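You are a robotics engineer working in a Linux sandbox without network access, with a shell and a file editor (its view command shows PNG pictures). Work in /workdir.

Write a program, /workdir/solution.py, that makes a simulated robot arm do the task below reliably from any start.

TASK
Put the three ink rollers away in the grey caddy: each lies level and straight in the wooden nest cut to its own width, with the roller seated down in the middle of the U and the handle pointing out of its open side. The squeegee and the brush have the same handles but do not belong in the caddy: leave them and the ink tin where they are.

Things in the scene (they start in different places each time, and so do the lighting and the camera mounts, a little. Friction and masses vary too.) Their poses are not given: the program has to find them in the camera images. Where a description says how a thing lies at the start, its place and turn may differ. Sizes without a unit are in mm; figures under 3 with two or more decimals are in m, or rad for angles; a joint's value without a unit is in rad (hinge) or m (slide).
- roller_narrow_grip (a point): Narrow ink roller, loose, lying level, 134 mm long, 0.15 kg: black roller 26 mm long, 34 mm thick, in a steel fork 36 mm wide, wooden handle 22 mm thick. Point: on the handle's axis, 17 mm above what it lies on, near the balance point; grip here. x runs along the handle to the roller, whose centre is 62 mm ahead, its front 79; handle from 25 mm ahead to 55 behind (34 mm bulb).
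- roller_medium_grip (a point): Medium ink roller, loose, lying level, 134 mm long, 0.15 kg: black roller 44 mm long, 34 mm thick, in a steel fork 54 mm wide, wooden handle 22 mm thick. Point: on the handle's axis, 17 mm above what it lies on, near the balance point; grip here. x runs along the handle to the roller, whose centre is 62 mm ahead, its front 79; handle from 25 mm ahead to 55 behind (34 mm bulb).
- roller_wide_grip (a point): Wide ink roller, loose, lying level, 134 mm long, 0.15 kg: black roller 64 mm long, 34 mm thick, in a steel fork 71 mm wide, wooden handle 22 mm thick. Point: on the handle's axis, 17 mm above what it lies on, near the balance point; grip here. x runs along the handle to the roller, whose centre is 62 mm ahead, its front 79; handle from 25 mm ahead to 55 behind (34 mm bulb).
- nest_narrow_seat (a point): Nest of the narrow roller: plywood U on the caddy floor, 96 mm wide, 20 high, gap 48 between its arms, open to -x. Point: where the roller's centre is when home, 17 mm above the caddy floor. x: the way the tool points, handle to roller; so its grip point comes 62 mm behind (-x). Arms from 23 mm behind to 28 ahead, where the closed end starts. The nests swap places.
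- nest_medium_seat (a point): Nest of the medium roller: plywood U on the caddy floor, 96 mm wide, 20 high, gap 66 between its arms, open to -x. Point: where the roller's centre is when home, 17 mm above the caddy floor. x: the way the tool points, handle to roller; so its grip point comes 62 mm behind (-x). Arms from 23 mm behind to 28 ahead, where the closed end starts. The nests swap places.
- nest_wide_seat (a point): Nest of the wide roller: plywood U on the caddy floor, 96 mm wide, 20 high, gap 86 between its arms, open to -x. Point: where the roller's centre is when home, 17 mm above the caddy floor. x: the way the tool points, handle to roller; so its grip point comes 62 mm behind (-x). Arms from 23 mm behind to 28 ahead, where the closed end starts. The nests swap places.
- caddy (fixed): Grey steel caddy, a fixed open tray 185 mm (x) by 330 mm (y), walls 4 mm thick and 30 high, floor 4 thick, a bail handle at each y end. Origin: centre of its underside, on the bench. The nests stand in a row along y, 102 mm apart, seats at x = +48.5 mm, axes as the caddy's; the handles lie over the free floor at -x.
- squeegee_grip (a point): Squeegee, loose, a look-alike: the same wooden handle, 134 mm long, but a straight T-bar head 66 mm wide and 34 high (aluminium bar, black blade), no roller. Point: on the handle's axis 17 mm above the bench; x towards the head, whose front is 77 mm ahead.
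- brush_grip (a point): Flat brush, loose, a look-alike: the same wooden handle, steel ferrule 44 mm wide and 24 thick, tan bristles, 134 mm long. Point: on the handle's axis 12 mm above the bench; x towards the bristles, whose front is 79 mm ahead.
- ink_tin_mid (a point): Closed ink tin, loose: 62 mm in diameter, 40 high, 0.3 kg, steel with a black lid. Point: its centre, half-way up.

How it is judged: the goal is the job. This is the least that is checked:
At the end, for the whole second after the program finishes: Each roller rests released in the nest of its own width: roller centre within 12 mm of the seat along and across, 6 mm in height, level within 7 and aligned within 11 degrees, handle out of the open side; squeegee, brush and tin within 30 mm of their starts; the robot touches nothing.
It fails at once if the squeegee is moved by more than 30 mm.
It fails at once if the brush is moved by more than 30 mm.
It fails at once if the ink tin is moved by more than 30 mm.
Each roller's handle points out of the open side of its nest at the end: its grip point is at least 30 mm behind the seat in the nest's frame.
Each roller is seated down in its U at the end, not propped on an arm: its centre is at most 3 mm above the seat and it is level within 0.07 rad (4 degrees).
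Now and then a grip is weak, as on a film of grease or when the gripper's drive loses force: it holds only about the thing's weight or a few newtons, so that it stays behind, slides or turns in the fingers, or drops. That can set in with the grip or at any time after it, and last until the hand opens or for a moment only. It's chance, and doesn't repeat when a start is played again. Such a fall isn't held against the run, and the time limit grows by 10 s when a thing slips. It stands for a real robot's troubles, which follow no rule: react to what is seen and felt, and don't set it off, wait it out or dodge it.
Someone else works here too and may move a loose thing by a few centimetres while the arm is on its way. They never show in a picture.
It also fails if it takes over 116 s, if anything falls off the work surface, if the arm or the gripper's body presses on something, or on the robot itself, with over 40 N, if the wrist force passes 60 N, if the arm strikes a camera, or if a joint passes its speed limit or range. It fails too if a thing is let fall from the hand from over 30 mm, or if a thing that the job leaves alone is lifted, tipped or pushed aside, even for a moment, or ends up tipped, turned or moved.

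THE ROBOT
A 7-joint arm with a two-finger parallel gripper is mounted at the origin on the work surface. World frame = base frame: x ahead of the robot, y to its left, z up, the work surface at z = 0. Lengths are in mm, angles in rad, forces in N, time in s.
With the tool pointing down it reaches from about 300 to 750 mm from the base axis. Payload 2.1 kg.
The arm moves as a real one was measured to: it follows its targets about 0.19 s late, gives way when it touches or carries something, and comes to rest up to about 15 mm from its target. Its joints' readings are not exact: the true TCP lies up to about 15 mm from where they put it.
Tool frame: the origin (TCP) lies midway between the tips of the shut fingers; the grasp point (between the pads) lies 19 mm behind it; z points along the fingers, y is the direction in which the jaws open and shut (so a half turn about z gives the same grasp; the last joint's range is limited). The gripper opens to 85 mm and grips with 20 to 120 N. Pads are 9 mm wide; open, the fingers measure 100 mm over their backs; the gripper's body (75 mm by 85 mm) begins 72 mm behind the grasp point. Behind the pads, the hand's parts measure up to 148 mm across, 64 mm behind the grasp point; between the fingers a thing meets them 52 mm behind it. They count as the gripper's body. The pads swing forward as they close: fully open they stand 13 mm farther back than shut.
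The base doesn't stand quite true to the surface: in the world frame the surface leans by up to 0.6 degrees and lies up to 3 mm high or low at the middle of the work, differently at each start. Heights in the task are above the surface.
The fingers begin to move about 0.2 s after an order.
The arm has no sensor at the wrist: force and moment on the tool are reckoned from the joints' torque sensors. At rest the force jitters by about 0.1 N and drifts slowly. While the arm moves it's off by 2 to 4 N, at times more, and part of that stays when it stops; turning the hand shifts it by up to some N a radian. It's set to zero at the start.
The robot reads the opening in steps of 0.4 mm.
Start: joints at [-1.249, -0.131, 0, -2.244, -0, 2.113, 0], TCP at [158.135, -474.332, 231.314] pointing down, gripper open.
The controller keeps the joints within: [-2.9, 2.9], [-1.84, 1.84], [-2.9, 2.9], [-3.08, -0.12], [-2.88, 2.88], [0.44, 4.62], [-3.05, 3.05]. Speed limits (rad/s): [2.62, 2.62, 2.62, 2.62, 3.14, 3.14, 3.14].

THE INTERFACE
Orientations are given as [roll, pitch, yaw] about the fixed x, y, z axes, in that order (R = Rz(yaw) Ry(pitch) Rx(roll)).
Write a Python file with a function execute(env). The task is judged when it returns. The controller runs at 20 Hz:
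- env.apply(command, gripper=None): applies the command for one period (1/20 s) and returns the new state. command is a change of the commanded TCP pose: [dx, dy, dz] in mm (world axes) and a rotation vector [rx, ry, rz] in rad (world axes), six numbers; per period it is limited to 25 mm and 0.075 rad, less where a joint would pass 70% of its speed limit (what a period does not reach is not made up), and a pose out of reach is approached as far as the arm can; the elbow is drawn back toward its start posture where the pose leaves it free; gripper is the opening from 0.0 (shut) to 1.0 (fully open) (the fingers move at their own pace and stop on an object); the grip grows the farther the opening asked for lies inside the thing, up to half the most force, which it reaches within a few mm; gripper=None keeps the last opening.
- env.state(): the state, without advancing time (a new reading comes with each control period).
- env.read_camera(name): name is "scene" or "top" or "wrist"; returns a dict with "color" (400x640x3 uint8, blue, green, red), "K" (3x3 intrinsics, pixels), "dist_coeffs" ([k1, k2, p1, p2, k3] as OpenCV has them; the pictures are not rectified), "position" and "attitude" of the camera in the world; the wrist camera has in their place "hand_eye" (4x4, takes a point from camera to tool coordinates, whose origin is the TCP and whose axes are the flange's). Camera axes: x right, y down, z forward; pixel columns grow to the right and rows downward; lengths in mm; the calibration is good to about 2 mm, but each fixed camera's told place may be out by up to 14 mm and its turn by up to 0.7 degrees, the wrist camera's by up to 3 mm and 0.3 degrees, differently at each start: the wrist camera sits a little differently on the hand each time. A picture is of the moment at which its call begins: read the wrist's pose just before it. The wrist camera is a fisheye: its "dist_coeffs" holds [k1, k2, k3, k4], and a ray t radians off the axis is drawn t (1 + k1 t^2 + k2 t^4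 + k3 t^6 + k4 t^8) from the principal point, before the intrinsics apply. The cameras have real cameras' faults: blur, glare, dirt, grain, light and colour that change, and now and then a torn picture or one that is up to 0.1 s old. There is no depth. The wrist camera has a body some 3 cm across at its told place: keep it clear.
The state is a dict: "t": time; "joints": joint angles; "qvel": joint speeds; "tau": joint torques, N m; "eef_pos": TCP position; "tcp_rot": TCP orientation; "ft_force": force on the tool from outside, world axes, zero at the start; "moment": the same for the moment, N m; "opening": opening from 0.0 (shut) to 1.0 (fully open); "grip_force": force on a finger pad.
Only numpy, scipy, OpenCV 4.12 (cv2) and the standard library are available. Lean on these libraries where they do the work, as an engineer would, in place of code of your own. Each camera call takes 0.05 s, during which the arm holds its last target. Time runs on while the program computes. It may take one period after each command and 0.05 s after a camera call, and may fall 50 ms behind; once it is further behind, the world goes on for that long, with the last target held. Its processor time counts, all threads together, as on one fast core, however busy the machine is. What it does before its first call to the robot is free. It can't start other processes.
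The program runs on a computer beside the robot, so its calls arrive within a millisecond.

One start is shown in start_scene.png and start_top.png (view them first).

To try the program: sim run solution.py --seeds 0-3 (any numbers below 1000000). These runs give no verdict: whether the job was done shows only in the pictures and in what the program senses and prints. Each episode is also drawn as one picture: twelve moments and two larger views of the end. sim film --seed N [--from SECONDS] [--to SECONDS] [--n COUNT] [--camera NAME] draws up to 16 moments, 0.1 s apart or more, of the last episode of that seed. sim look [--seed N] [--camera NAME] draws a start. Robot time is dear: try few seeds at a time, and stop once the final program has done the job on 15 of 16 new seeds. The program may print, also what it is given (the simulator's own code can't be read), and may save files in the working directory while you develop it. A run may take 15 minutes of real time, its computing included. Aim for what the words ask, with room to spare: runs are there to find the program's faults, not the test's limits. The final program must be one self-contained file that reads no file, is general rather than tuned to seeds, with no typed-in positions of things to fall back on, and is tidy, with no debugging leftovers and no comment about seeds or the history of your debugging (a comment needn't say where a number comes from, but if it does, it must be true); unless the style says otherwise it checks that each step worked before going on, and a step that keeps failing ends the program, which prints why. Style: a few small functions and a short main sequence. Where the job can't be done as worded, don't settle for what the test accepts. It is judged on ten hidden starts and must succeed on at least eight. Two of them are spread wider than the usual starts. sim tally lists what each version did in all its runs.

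View /workdir/start_scene.png

View /workdir/start_top.png

```bash
cd /workdir; ls -la; sim --help; sim run --help; sim look --help; sim film --help; nproc; python3 -c "import cv2,scipy,numpy;print(cv2.__version__,scipy.__version__,numpy.__version__)"
```

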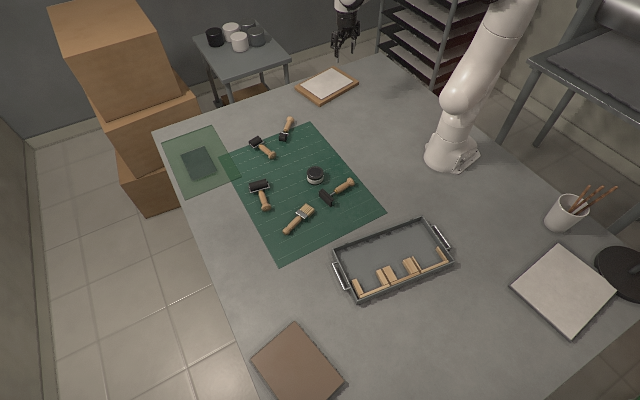

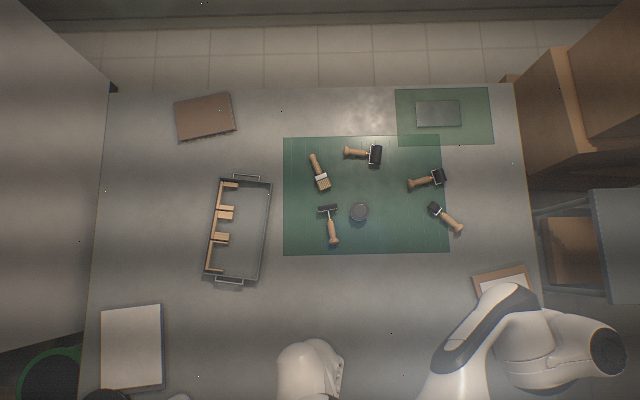

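```text
total 668
drwxr-xr-x  3 agent agent   4096 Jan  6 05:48 .
drwxr-xr-x 23 root  root    4096 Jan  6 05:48 ..
drwxr-xr-x  2 agent agent   4096 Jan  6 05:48 pics
-rw-r--r--  1 agent agent 326780 Jan  1  1970 start_scene.png
-rw-r--r--  1 agent agent 342546 Jan  1  1970 start_top.png
usage: sim [-h] {run,look,film,tally} ...

positional arguments:
  {run,look,film,tally}

options:
  -h, --help            show this help message and exit
usage: sim run [-h] [--seeds SEEDS] [--film] program

positional arguments:
  program

options:
  -h, --help     show this help message and exit
  --seeds SEEDS
  --film
usage: sim look [-h] [--seed SEED] [--camera CAMERA]

options:
  -h, --help       show this help message and exit
  --seed SEED
  --camera CAMERA
usage: sim film [-h] [--seed SEED] [--from START] [--to STOP] [--n N]
                [--camera CAMERA]

options:
  -h, --help       show this help message and exit
  --seed SEED
  --from START
  --to STOP
  --n N
  --camera CAMERA
4
4.12.0 1.16.1 2.3.5
```

```bash
cd /workdir; for s in 1 2 3 4 5 6 7 8; do sim look --seed $s --camera top; done; sim look --seed 1 --camera wrist; sim look --seed 1; ls pics; sim tally
```

```text
picture: /workdir/pics/look_1.png
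picture: /workdir/pics/look_2.png
picture: /workdir/pics/look_3.png
picture: /workdir/pics/look_4.png
picture: /workdir/pics/look_5.png
picture: /workdir/pics/look_6.png
picture: /workdir/pics/look_7.png
picture: /workdir/pics/look_8.png
picture: /workdir/pics/look_9.png
picture: /workdir/pics/look_10.png
look_1.png
look_10.png
look_2.png
look_3.png
look_4.png
look_5.png
look_6.png
look_7.png
look_8.png
look_9.png
no runs yet
```

```bash
cd /workdir; python3 -c "
import cv2,numpy as np
I=[cv2.imread(f'pics/look_{i}.png') for i in range(1,11)]
print([i.shape for i in I])
cv2.imwrite('m.png',np.vstack([np.hstack(I[i:i+2]) for i in range(0,10,2)]))"
```

View /workdir/m.png

```text
[(400, 640, 3), (400, 640, 3), (400, 640, 3), (400, 640, 3), (400, 640, 3), (400, 640, 3), (400, 640, 3), (400, 640, 3), (400, 640, 3), (400, 640, 3)]
```

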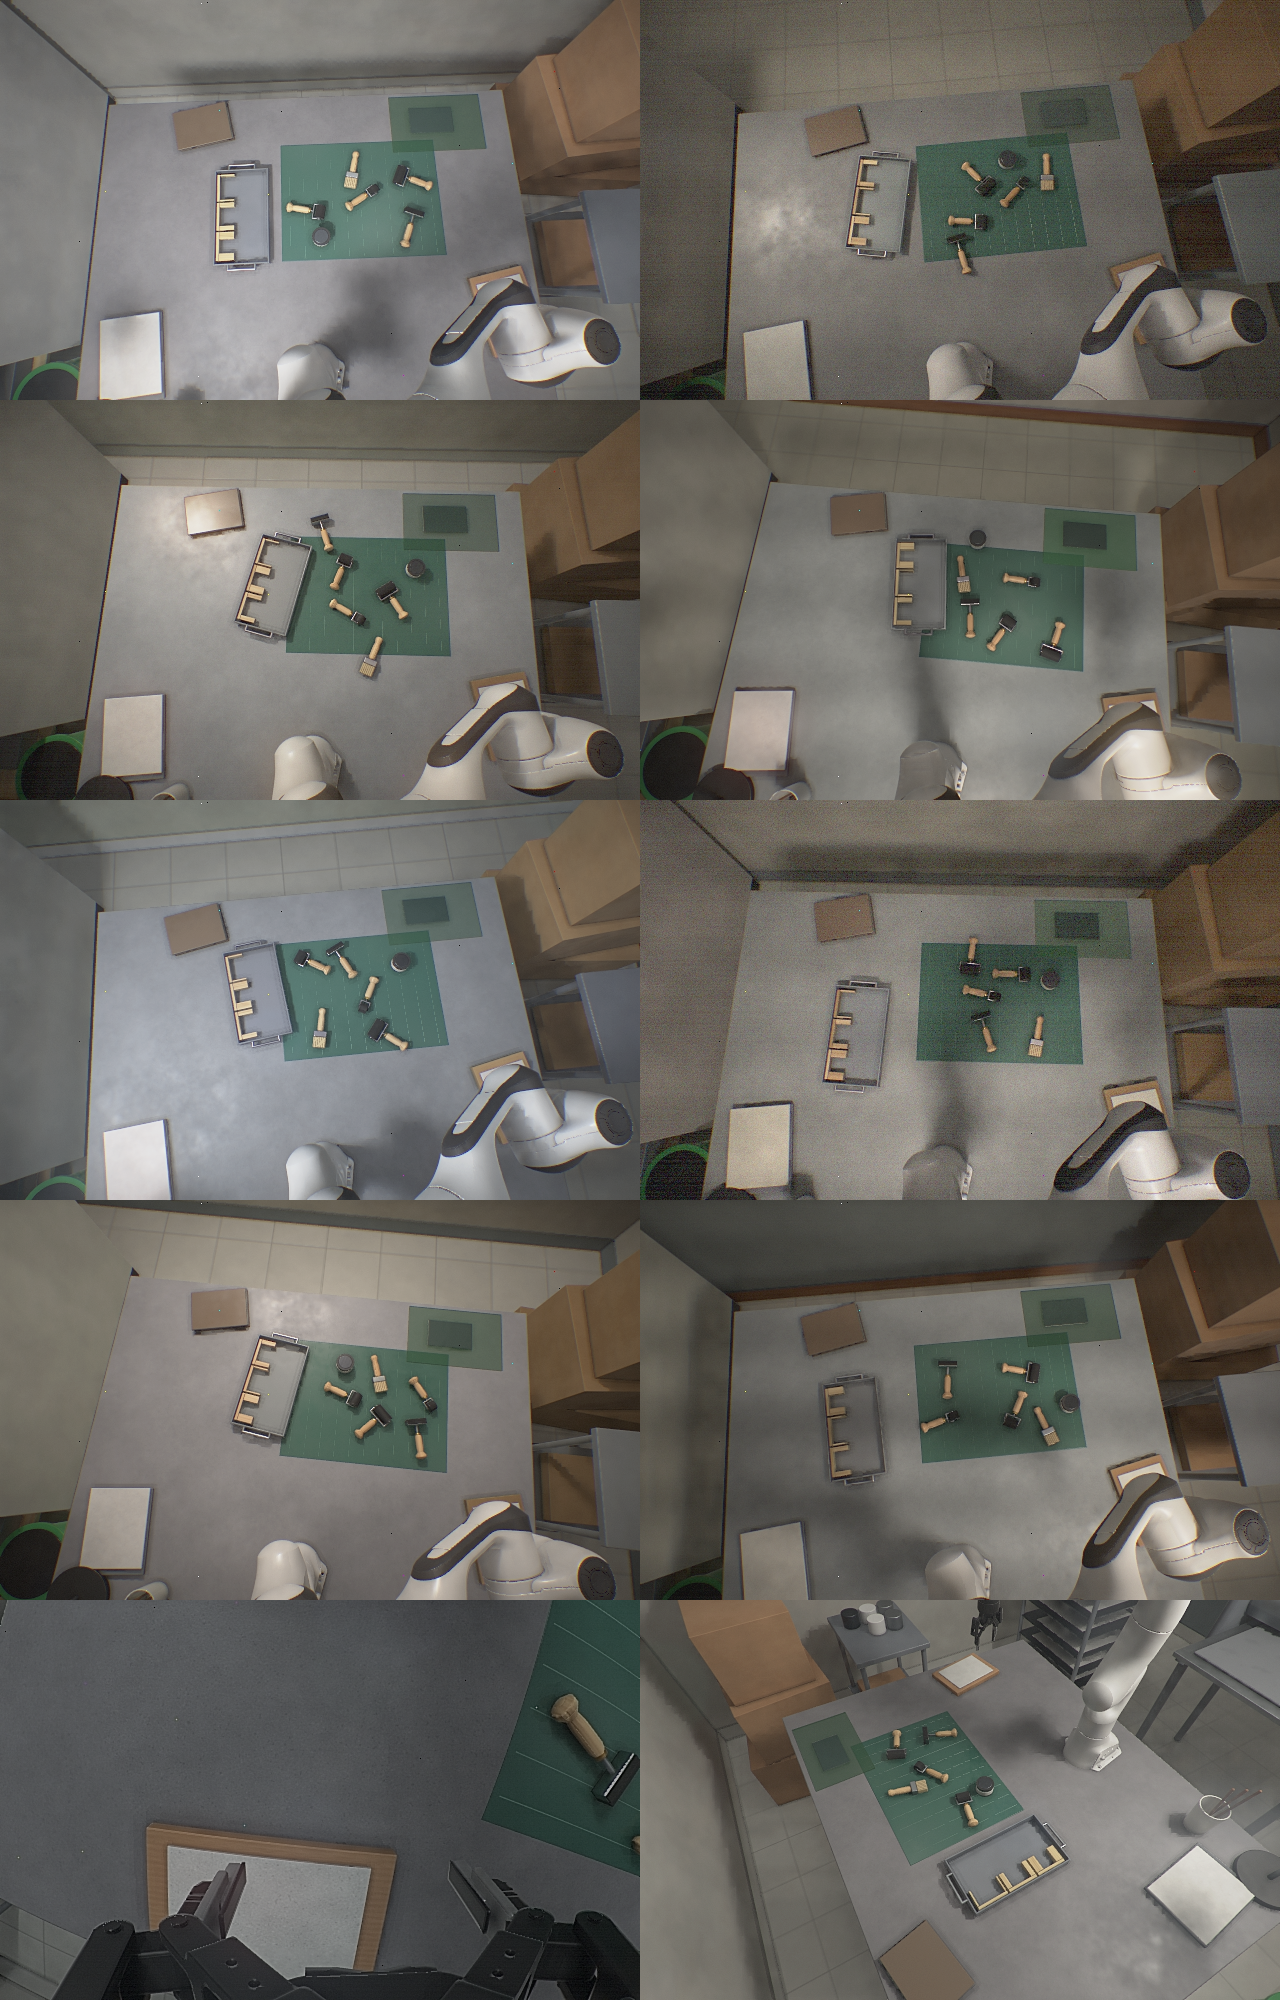

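```bash
cd /workdir; mkdir -p d; cat > probe.py <<'E'
import numpy as np, cv2, pickle, time
from scipy.spatial.transform import Rotation as Rot
np.set_printoptions(precision=3,suppress=True,linewidth=150)
def execute(env):
    s=env.state(); print(s)
    rec=[]
    for n in ('top','scene','wrist'):
        c=env.read_camera(n); print(n,{k:v for k,v in c.items() if k!='color'}); rec.append((n,env.state(),c))
    P=np.array(s['eef_pos'],float); R=Rot.from_euler('xyz',s['tcp_rot'])
    log=[]
    def go(p,yaw,g=None,v=250):
        nonlocal P,R
        Rt=Rot.from_euler('xyz',[np.pi,0,yaw]); dp=np.array(p)-P; dr=(Rt*R.inv()).as_rotvec()
        n=int(max(np.linalg.norm(dp)/v,np.linalg.norm(dr)/0.9,0.3)*20*1.5)
        u=np.linspace(0,1,n+1); u=3*u*u-2*u**3
        for d in np.diff(u):
            s=env.apply(np.r_[dp*d,dr*d],g); log.append(s)
        P=np.array(p,float);R=Rt
        for k in range(20):
            s=env.apply(np.zeros(6),g); log.append(s)
            if k in(4,8,12,19): print('  ',k,np.array(s['eef_pos'])-P,(Rot.from_euler('xyz',s['tcp_rot'])*R.inv()).as_rotvec(),np.array(s['ft_force']))
        print(p,yaw,s['t'],np.array(s['joints']),s['opening'])
        for n in ('wrist','top','scene'):
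            s=env.state(); rec.append((n,s,env.read_camera(n)))
    go([400,-200,300],-1.2)
    go([450,-120,300],0)
    go([450,-120,150],0)
    go([450,-120,150],1.5)
    go([450,220,200],1.57)
    go([500,220,110],1.57,0.5)
    go([500,220,110],1.57,0.27)
    go([500,220,110],1.57,0.)
    go([500,220,110],0,1.)
    go([500,-150,110],-1.5,1.)
    pickle.dump((rec,log),open('d/probe_%d.pkl'%(time.time()%1e5),'wb'))
E
sim run probe.py --seeds 1; ls d
```

```text
seed 1: ran (29.1 s)
  peaks (forces smoothed over 0.04 s; joint_speed as a share of its limit): {'wrist_N': 1.5, 'joint_speed': 0.29}
  printed:
    {'t': 0.0, 'joints': array([-1.249, -0.132,  0.001, -2.243,  0.   ,  2.113, -0.   ]), 'qvel': array([-0.001,  0.   ,  0.002,  0.002,  0.001,  0.001, -0.   ]), 'tau': array([  0.106, -26.068,  -0.029,  22.951,   0.708,   2.309,  -0.015]), 'eef_pos': array([ 158.671, -474.641,  232.105]), 'tcp_rot': array([ 3.141, -0.002, -1.248]), 'ft_force': array([0., 0., 0.]), 'moment': array([ 0.004, -0.008,  0.002]), 'grip_force': 0.0, 'opening': 1.001592505854801}
    top {'K': array([[344.078,   0.   , 319.5  ],
           [  0.   , 344.078, 199.5  ],
           [  0.   ,   0.   ,   1.   ]]), 'dist_coeffs': array([-0.,  0.,  0.,  0.,  0.]), 'position': array([ 270.045,  -24.619, 1180.46 ]), 'attitude': array([-2.923,  0.014, -1.61 ])}
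    scene {'K': array([[344.522,   0.   , 319.5  ],
           [  0.   , 344.522, 199.5  ],
           [  0.   ,   0.   ,   1.   ]]), 'dist_coeffs': array([-0.,  0.,  0.,  0.,  0.]), 'position': array([843.909, 539.94 , 967.499]), 'attitude': array([-2.544, -0.012,  2.638])}
    wrist {'K': array([[419.3,   0. , 319.5],
           [  0. , 419. , 199.5],
           [  0. ,   0. ,   1. ]]), 'dist_coeffs': array([-0.012,  0.   ,  0.   ,  0.   ]), 'hand_eye': array([[   0.   ,    0.969,    0.248,  -69.62 ],
           [  -1.   ,    0.001,   -0.001,   13.875],
           [  -0.001,   -0.248,    0.969, -171.778],
           [   0.   ,    0.   ,    0.   ,    1.   ]])}
       4 [ 0.556 -2.228 -1.406] [-0.023 -0.011  0.016] [-0.207  1.166 -0.822]
       8 [ 0.742 -1.943 -2.079] [-0.015 -0.013  0.013] [-0.545  1.244 -0.892]
       12 [ 1.343 -0.89  -2.23 ] [-0.007 -0.017  0.011] [-0.95   0.659 -0.523]
       19 [ 2.181  0.971 -2.025] [-0.001 -0.02   0.01 ] [-0.42   0.728 -0.142]
    [400, -200, 300] -1.2 3.35 [-0.723 -0.365  0.231 -2.298  0.098  1.958  0.648] 1.001592505854801
       4 [ 1.509  3.724 -1.831] [ 0.005 -0.014 -0.02 ] [0.628 4.637 0.453]
       8 [ 1.489  3.296 -1.796] [ 0.006 -0.014 -0.016] [0.317 4.842 0.339]
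       12 [ 1.473  3.264 -1.734] [ 0.006 -0.015 -0.015] [0.195 4.864 0.337]
       19 [ 1.465  3.288 -1.704] [ 0.006 -0.015 -0.013] [0.014 4.891 0.302]
    [450, -120, 300] 0 6.5 [-0.339 -0.296  0.073 -2.241  0.033  1.958 -0.268] 1.001592505854801
       4 [-0.671  3.254 -1.945] [ 0.015  0.015 -0.008] [2.813 5.23  1.25 ]
       8 [-0.263  3.254 -1.825] [ 0.015  0.014 -0.008] [2.809 4.952 1.51 ]
       12 [-0.22   3.274 -1.806] [ 0.015  0.014 -0.008] [2.789 5.022 1.592]
       19 [-0.223  3.24  -1.797] [ 0.015  0.014 -0.007] [2.621 5.011 1.67 ]
    [450, -120, 150] 0 8.55 [-0.306 -0.106  0.047 -2.446  0.022  2.323 -0.268] 1.001592505854801
       4 [-0.121  3.559 -1.76 ] [ 0.013  0.014 -0.022] [-2.815  7.345  0.452]
       8 [-0.124  3.562 -1.764] [ 0.013  0.014 -0.018] [-2.682  7.29   0.389]
       12 [-0.121  3.562 -1.761] [ 0.013  0.014 -0.017] [-2.797  7.114  0.194]
       19 [-0.122  3.563 -1.76 ] [ 0.013  0.014 -0.017] [-2.737  7.02   0.191]
    [450, -120, 150] 1.5 12.15 [-0.226 -0.106 -0.032 -2.446  0.008  2.323 -1.746] 1.001592505854801
       4 [ 1.455  1.028 -1.201] [ 0.008 -0.019  0.013] [-3.544  8.119 -0.438]
       8 [ 2.081  0.286 -1.583] [ 0.01  -0.017  0.01 ] [-3.659  7.975 -0.06 ]
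       12 [ 2.059  0.234 -1.42 ] [ 0.012 -0.016  0.009] [-3.709  8.007 -0.107]
       19 [ 1.658  1.023 -1.172] [ 0.014 -0.015  0.009] [-3.691  7.56  -0.241]
    [450, 220, 200] 1.57 15.35 [ 0.237 -0.103  0.212 -2.303  0.035  2.222 -1.152] 1.001592505854801
       4 [-7.557 -3.243 -3.934] [ 0.008  0.02  -0.002] [-3.4    7.104 -0.568]
       8 [-3.758  0.044 -2.898] [0.009 0.015 0.001] [-4.113  7.824  0.375]
       12 [-2.498  1.103 -1.731] [0.009 0.012 0.003] [-4.83   7.83   0.591]
       19 [-2.238  0.362 -1.887] [0.007 0.011 0.002] [-4.807  7.946  0.484]
    [500, 220, 110] 1.57 17.1 [ 0.304  0.173  0.11  -2.214 -0.011  2.379 -1.152] 0.5007962529274005
       4 [-2.042 -0.284 -2.092] [0.003 0.01  0.002] [-4.741  8.789  0.606]
       8 [-1.993 -0.449 -2.141] [0.002 0.01  0.003] [-4.669  8.59   0.681]
       12 [-1.945 -0.605 -2.183] [0.002 0.01  0.003] [-4.63   8.355  0.902]
       19 [-1.851 -0.847 -2.226] [0.    0.009 0.003] [-4.658  8.401  0.857]
    [500, 220, 110] 1.57 18.7 [ 0.344  0.173  0.069 -2.214 -0.011  2.379 -1.152] 0.2689461358313817
       4 [-1.657 -1.22  -2.258] [-0.002  0.008  0.003] [-4.275  7.769  0.63 ]
       8 [-1.608 -1.305 -2.259] [-0.002  0.008  0.003] [-4.54   7.646  0.58 ]
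       12 [-1.562 -1.391 -2.261] [-0.003  0.008  0.003] [-4.495  7.552  0.486]
       19 [-1.5   -1.526 -2.274] [-0.003  0.008  0.003] [-4.612  7.519  0.228]
    [500, 220, 110] 1.57 20.3 [ 0.367  0.173  0.046 -2.214 -0.011  2.379 -1.152] 0.0
       4 [ 0.052 -4.214 -1.939] [-0.012  0.003  0.022] [1.602 6.824 0.553]
       8 [ 0.052 -4.217 -1.939] [-0.012  0.003  0.019] [1.544 6.822 0.429]
       12 [ 0.047 -4.214 -1.942] [-0.012  0.003  0.018] [1.744 6.86  0.342]
       19 [ 0.05  -4.217 -1.942] [-0.012  0.003  0.017] [1.711 6.705 0.219]
    [500, 220, 110] 0 24.05 [ 0.472  0.173 -0.061 -2.214  0.001  2.379  0.394] 1.001592505854801
       4 [-5.264 -1.807  1.097] [-0.007  0.006  0.023] [-0.317  0.368  0.341]
       8 [-4.484  0.142  0.732] [-0.006  0.006  0.02 ] [-0.213 -0.316 -0.072]
       12 [-4.203  0.766  0.645] [-0.004  0.006  0.019] [-0.408 -0.713 -0.581]
       19 [-4.053  0.957  0.493] [-0.001  0.005  0.017] [-0.673 -0.651 -0.495]
    [500, -150, 110] -1.5 27.65 [-0.077  0.1   -0.214 -2.31   0.027  2.403  1.173] 1.001592505854801
seed 1 drawn, picture: /workdir/pics/film_1_1.png
1 run
probe_14640.pkl
```

```bash
cd /workdir; python3 -c "
import cv2,numpy as np,pickle,glob
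rec,log=pickle.load(open(glob.glob('d/probe*')[0],'rb'))
I=[c['color'] for n,s,c in rec if n=='wrist'][1:]
cv2.imwrite('m.png',np.vstack([np.hstack(I[i:i+2]) for i in range(0,10,2)]))"
```

View /workdir/m.png

View /workdir/pics/film_1_1.png

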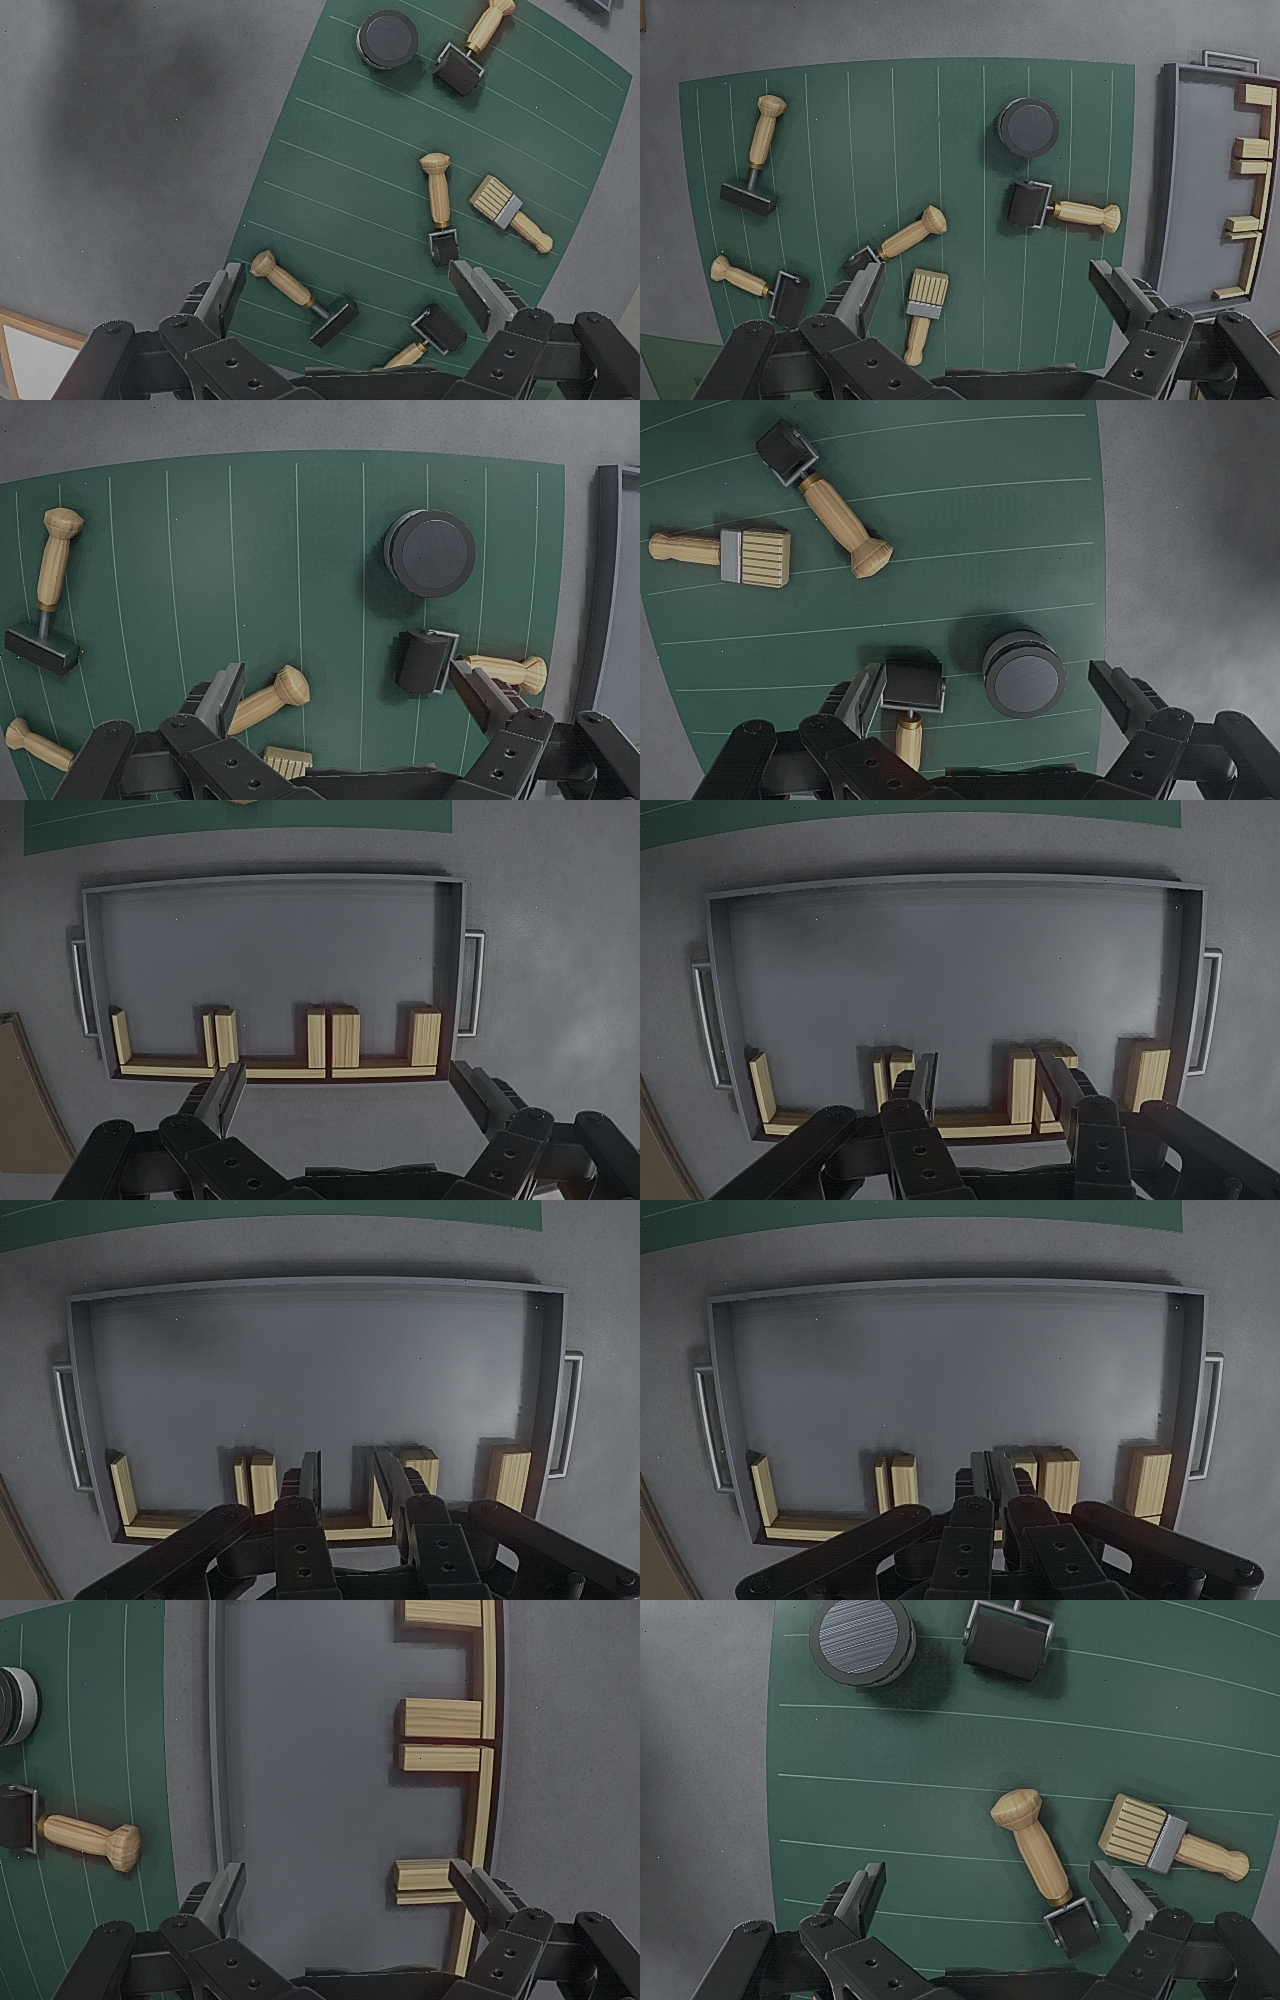

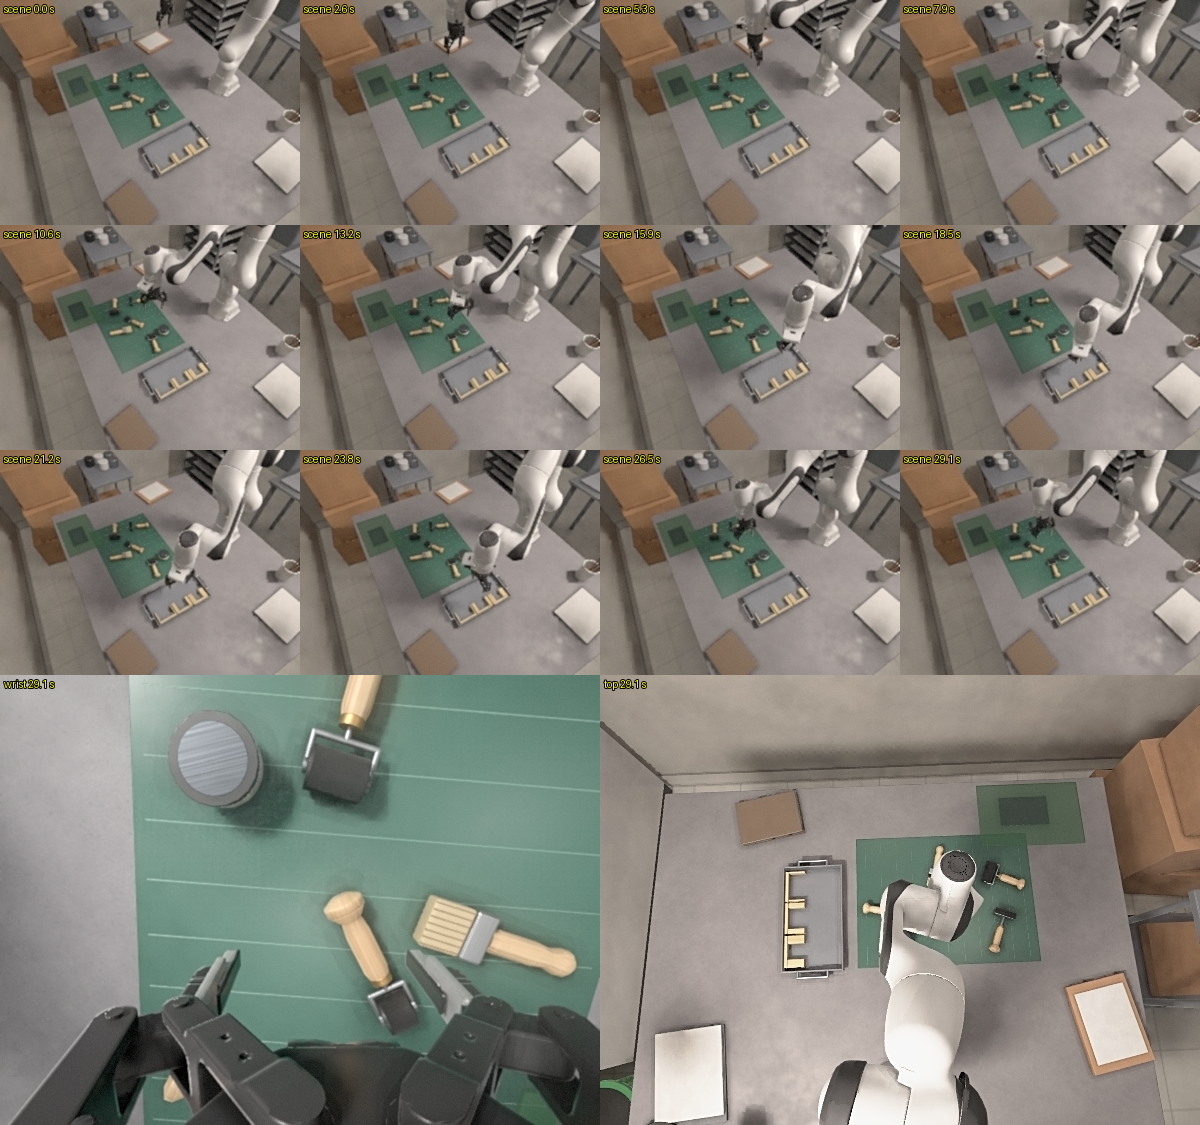

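```bash
cd /workdir; cat > o.py <<'E'
import cv2,numpy as np,pickle,glob
from scipy.spatial.transform import Rotation as Rot
rec,log=pickle.load(open(glob.glob('d/probe*')[0],'rb'))
W=[(s,c) for n,s,c in rec if n=='wrist'][1:]
def proj(s,c,P):
    T=np.eye(4);T[:3,:3]=Rot.from_euler('xyz',s['tcp_rot']).as_matrix();T[:3,3]=s['eef_pos']
    T=np.linalg.inv(T@c['hand_eye']);Q=P@T[:3,:3].T+T[:3,3]
    return cv2.fisheye.distortPoints((Q[...,:2]/Q[...,2:]).reshape(-1,1,2),c['K'],c['dist_coeffs']).reshape(*P.shape[:-1],2)
def ortho(s,c,x0,x1,y0,y1,z,r):
    X,Y=np.meshgrid(np.arange(x0,x1,r),np.arange(y1,y0,-r));P=np.dstack([X,Y,X*0+z])
    return cv2.remap(c['color'],proj(s,c,P).astype('f4'),None,cv2.INTER_CUBIC)
if __name__=='__main__':
    I=[ortho(*W[i],250,750,-420,400,17,1) for i in (0,1,2,3,4,9)]
    cv2.imwrite('m.png',np.vstack([np.hstack(I[:3]),np.hstack(I[3:])]))
    cr=[W[3][1]['color'][0:200,0:280],W[9][1]['color'][170:370,340:620],W[2][1]['color'][90:290,0:280],W[5][1]['color'][180:380,80:360]]
    cr=[cv2.resize(np.clip(x*1.4,0,255).astype('u1'),None,fx=3,fy=3,interpolation=cv2.INTER_CUBIC) for x in cr]
    cv2.imwrite('m2.png',np.vstack([np.hstack(cr[:2]),np.hstack(cr[2:])]))
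E
python3 o.py
```

View /workdir/m.png

View /workdir/m2.png

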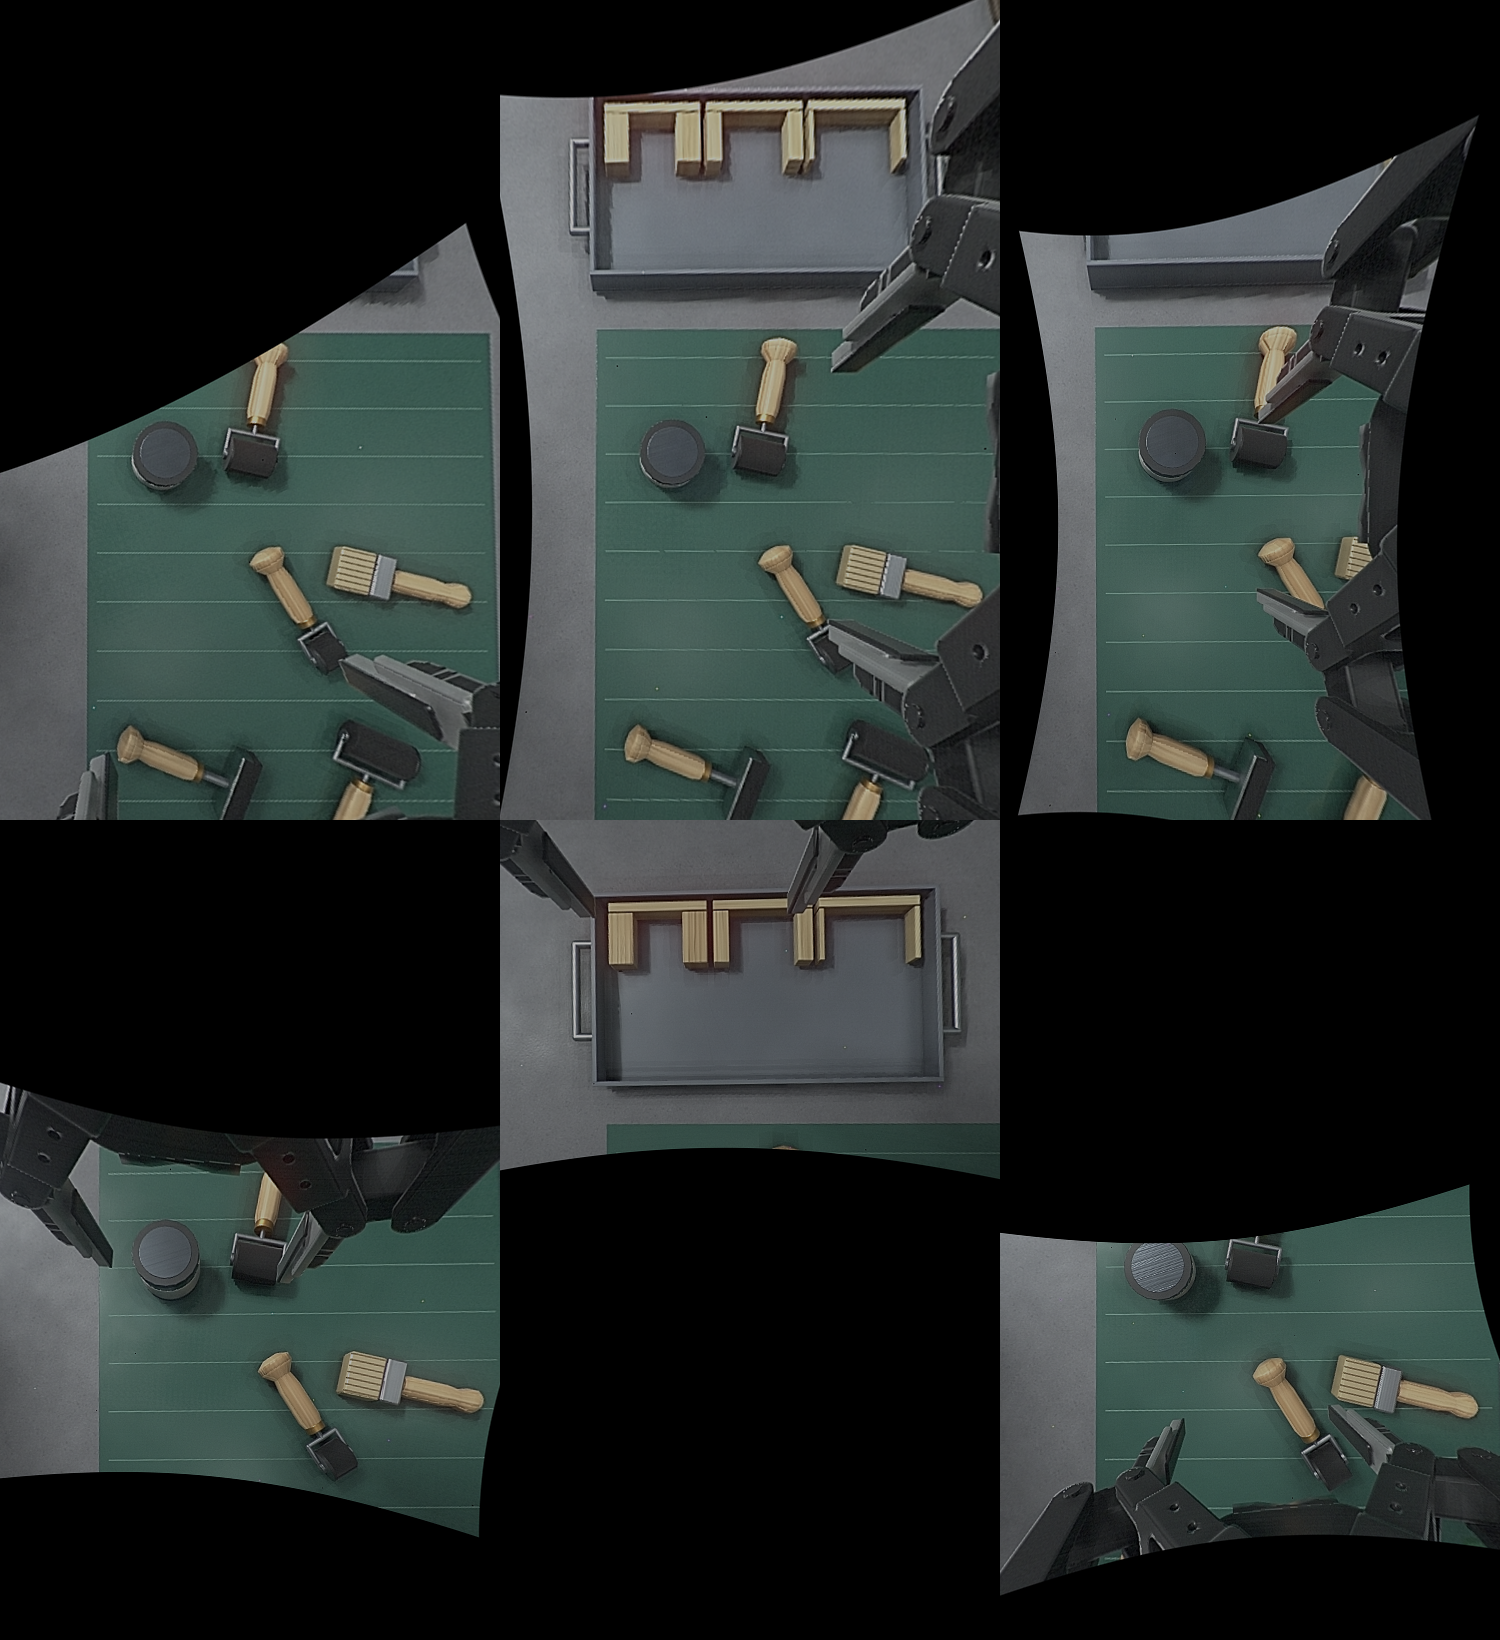

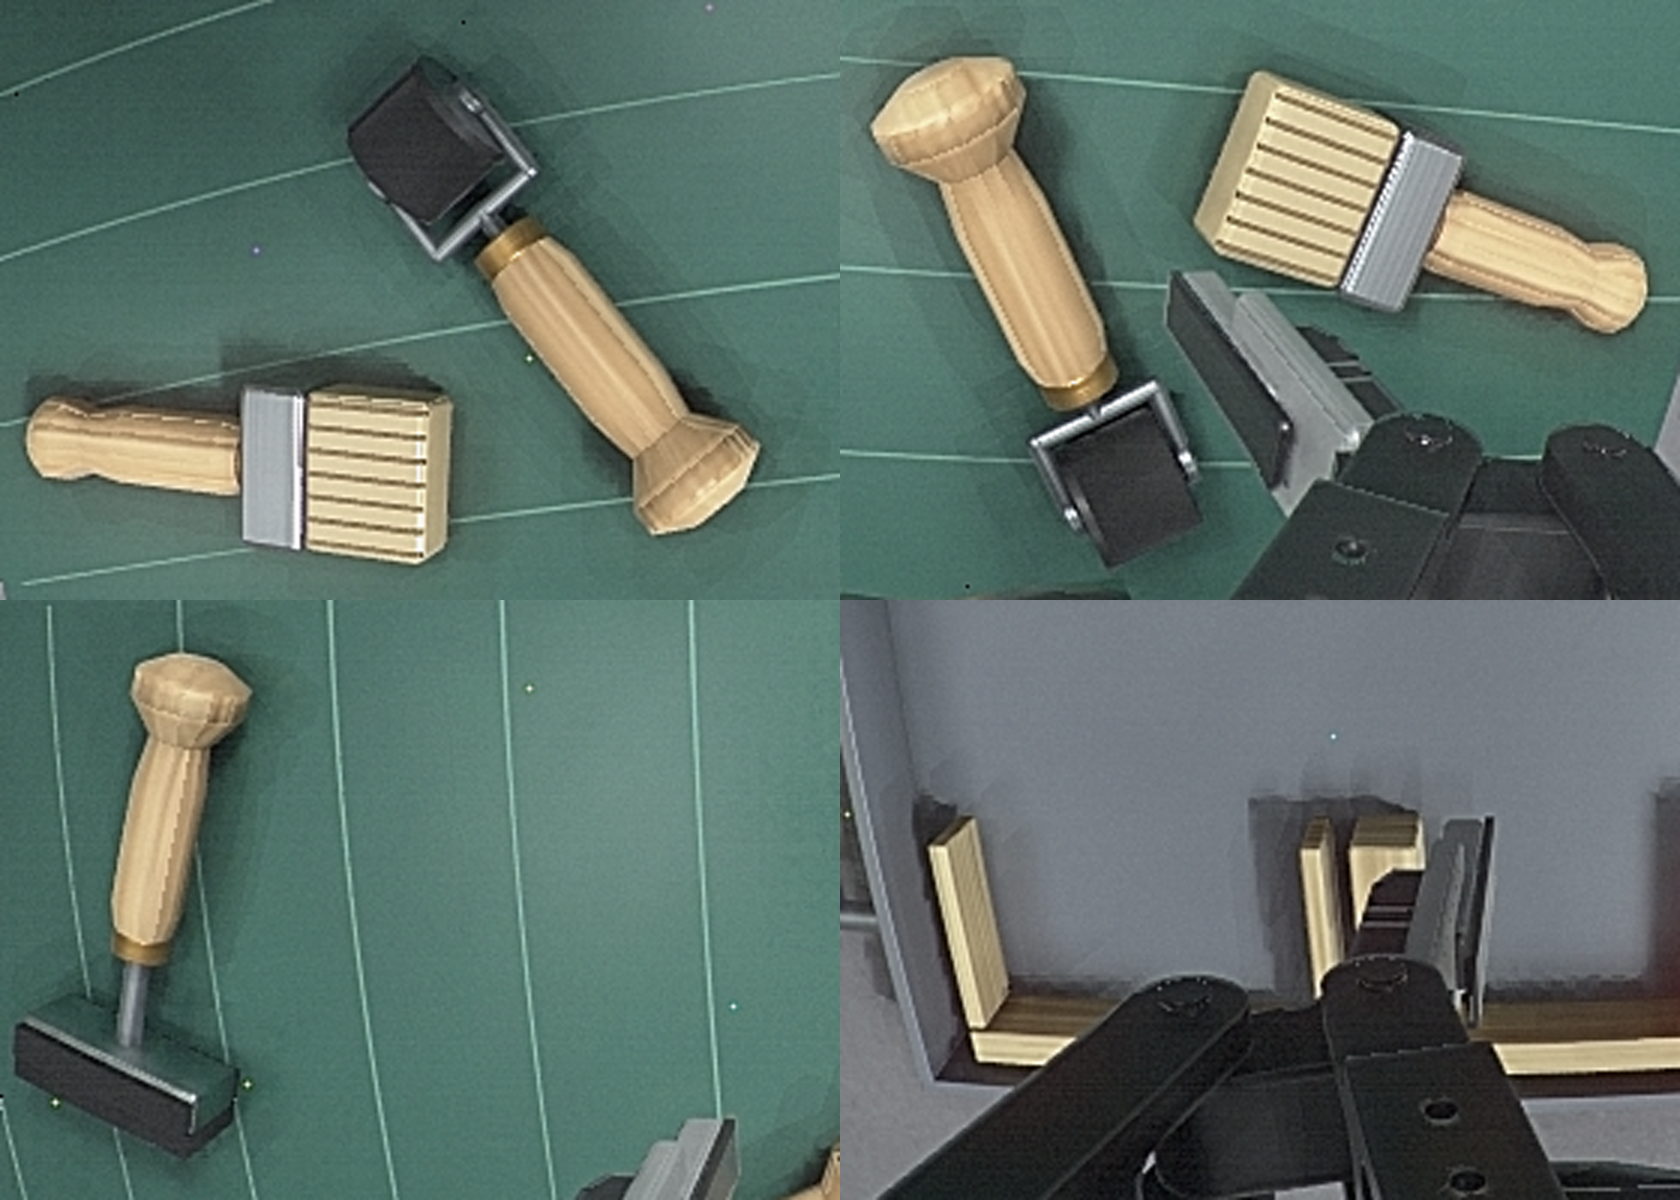

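```bash
cd /workdir; cat > o2.py <<'E'
from o import *
def loc(s,c,x,y,z,a,r=0.2,ex=(-70,90,-40,40)):
    X,Y=np.meshgrid(np.arange(ex[0],ex[1],r),np.arange(ex[2],ex[3],r));P=np.dstack([x+X*np.cos(a)-Y*np.sin(a),y+X*np.sin(a)+Y*np.cos(a),X*0+z])
    im=cv2.remap(c['color'],proj(s,c,P).astype('f4'),None,cv2.INTER_CUBIC)
    im=np.clip(im*1.3,0,255).astype('u1')
    for g in range(ex[0],ex[1],10): im[::4,int((g-ex[0])/r)]=(255,255,0) if g else (0,0,255)
    for g in range(ex[2],ex[3],10): im[int((g-ex[2])/r),::4]=(255,255,0) if g else (0,0,255)
    return im
I=[loc(*W[3],545,-180,17,-1.02),loc(*W[9],548,-187,17,-1.05),loc(*W[2],430,-357,17,-0.42),loc(*W[1],520,2,17,-1.75),loc(*W[4],410,285,24,1.59),loc(*W[0],545,-195,17,-1.02)]
F=[]
for i in (3,4):
    c=W[i][1]['color'].astype('f4');F.append(np.clip(100+1.5*(c[...,2]-c[...,0]),0,255))
F=cv2.cvtColor(cv2.resize(np.hstack(F),(1600,500)).astype('u1'),cv2.COLOR_GRAY2BGR)
cv2.imwrite('m.png',np.vstack([np.hstack(I[:2]),np.hstack(I[2:4]),np.hstack(I[4:]),F]))
E
python3 o2.py
```

View /workdir/m.png

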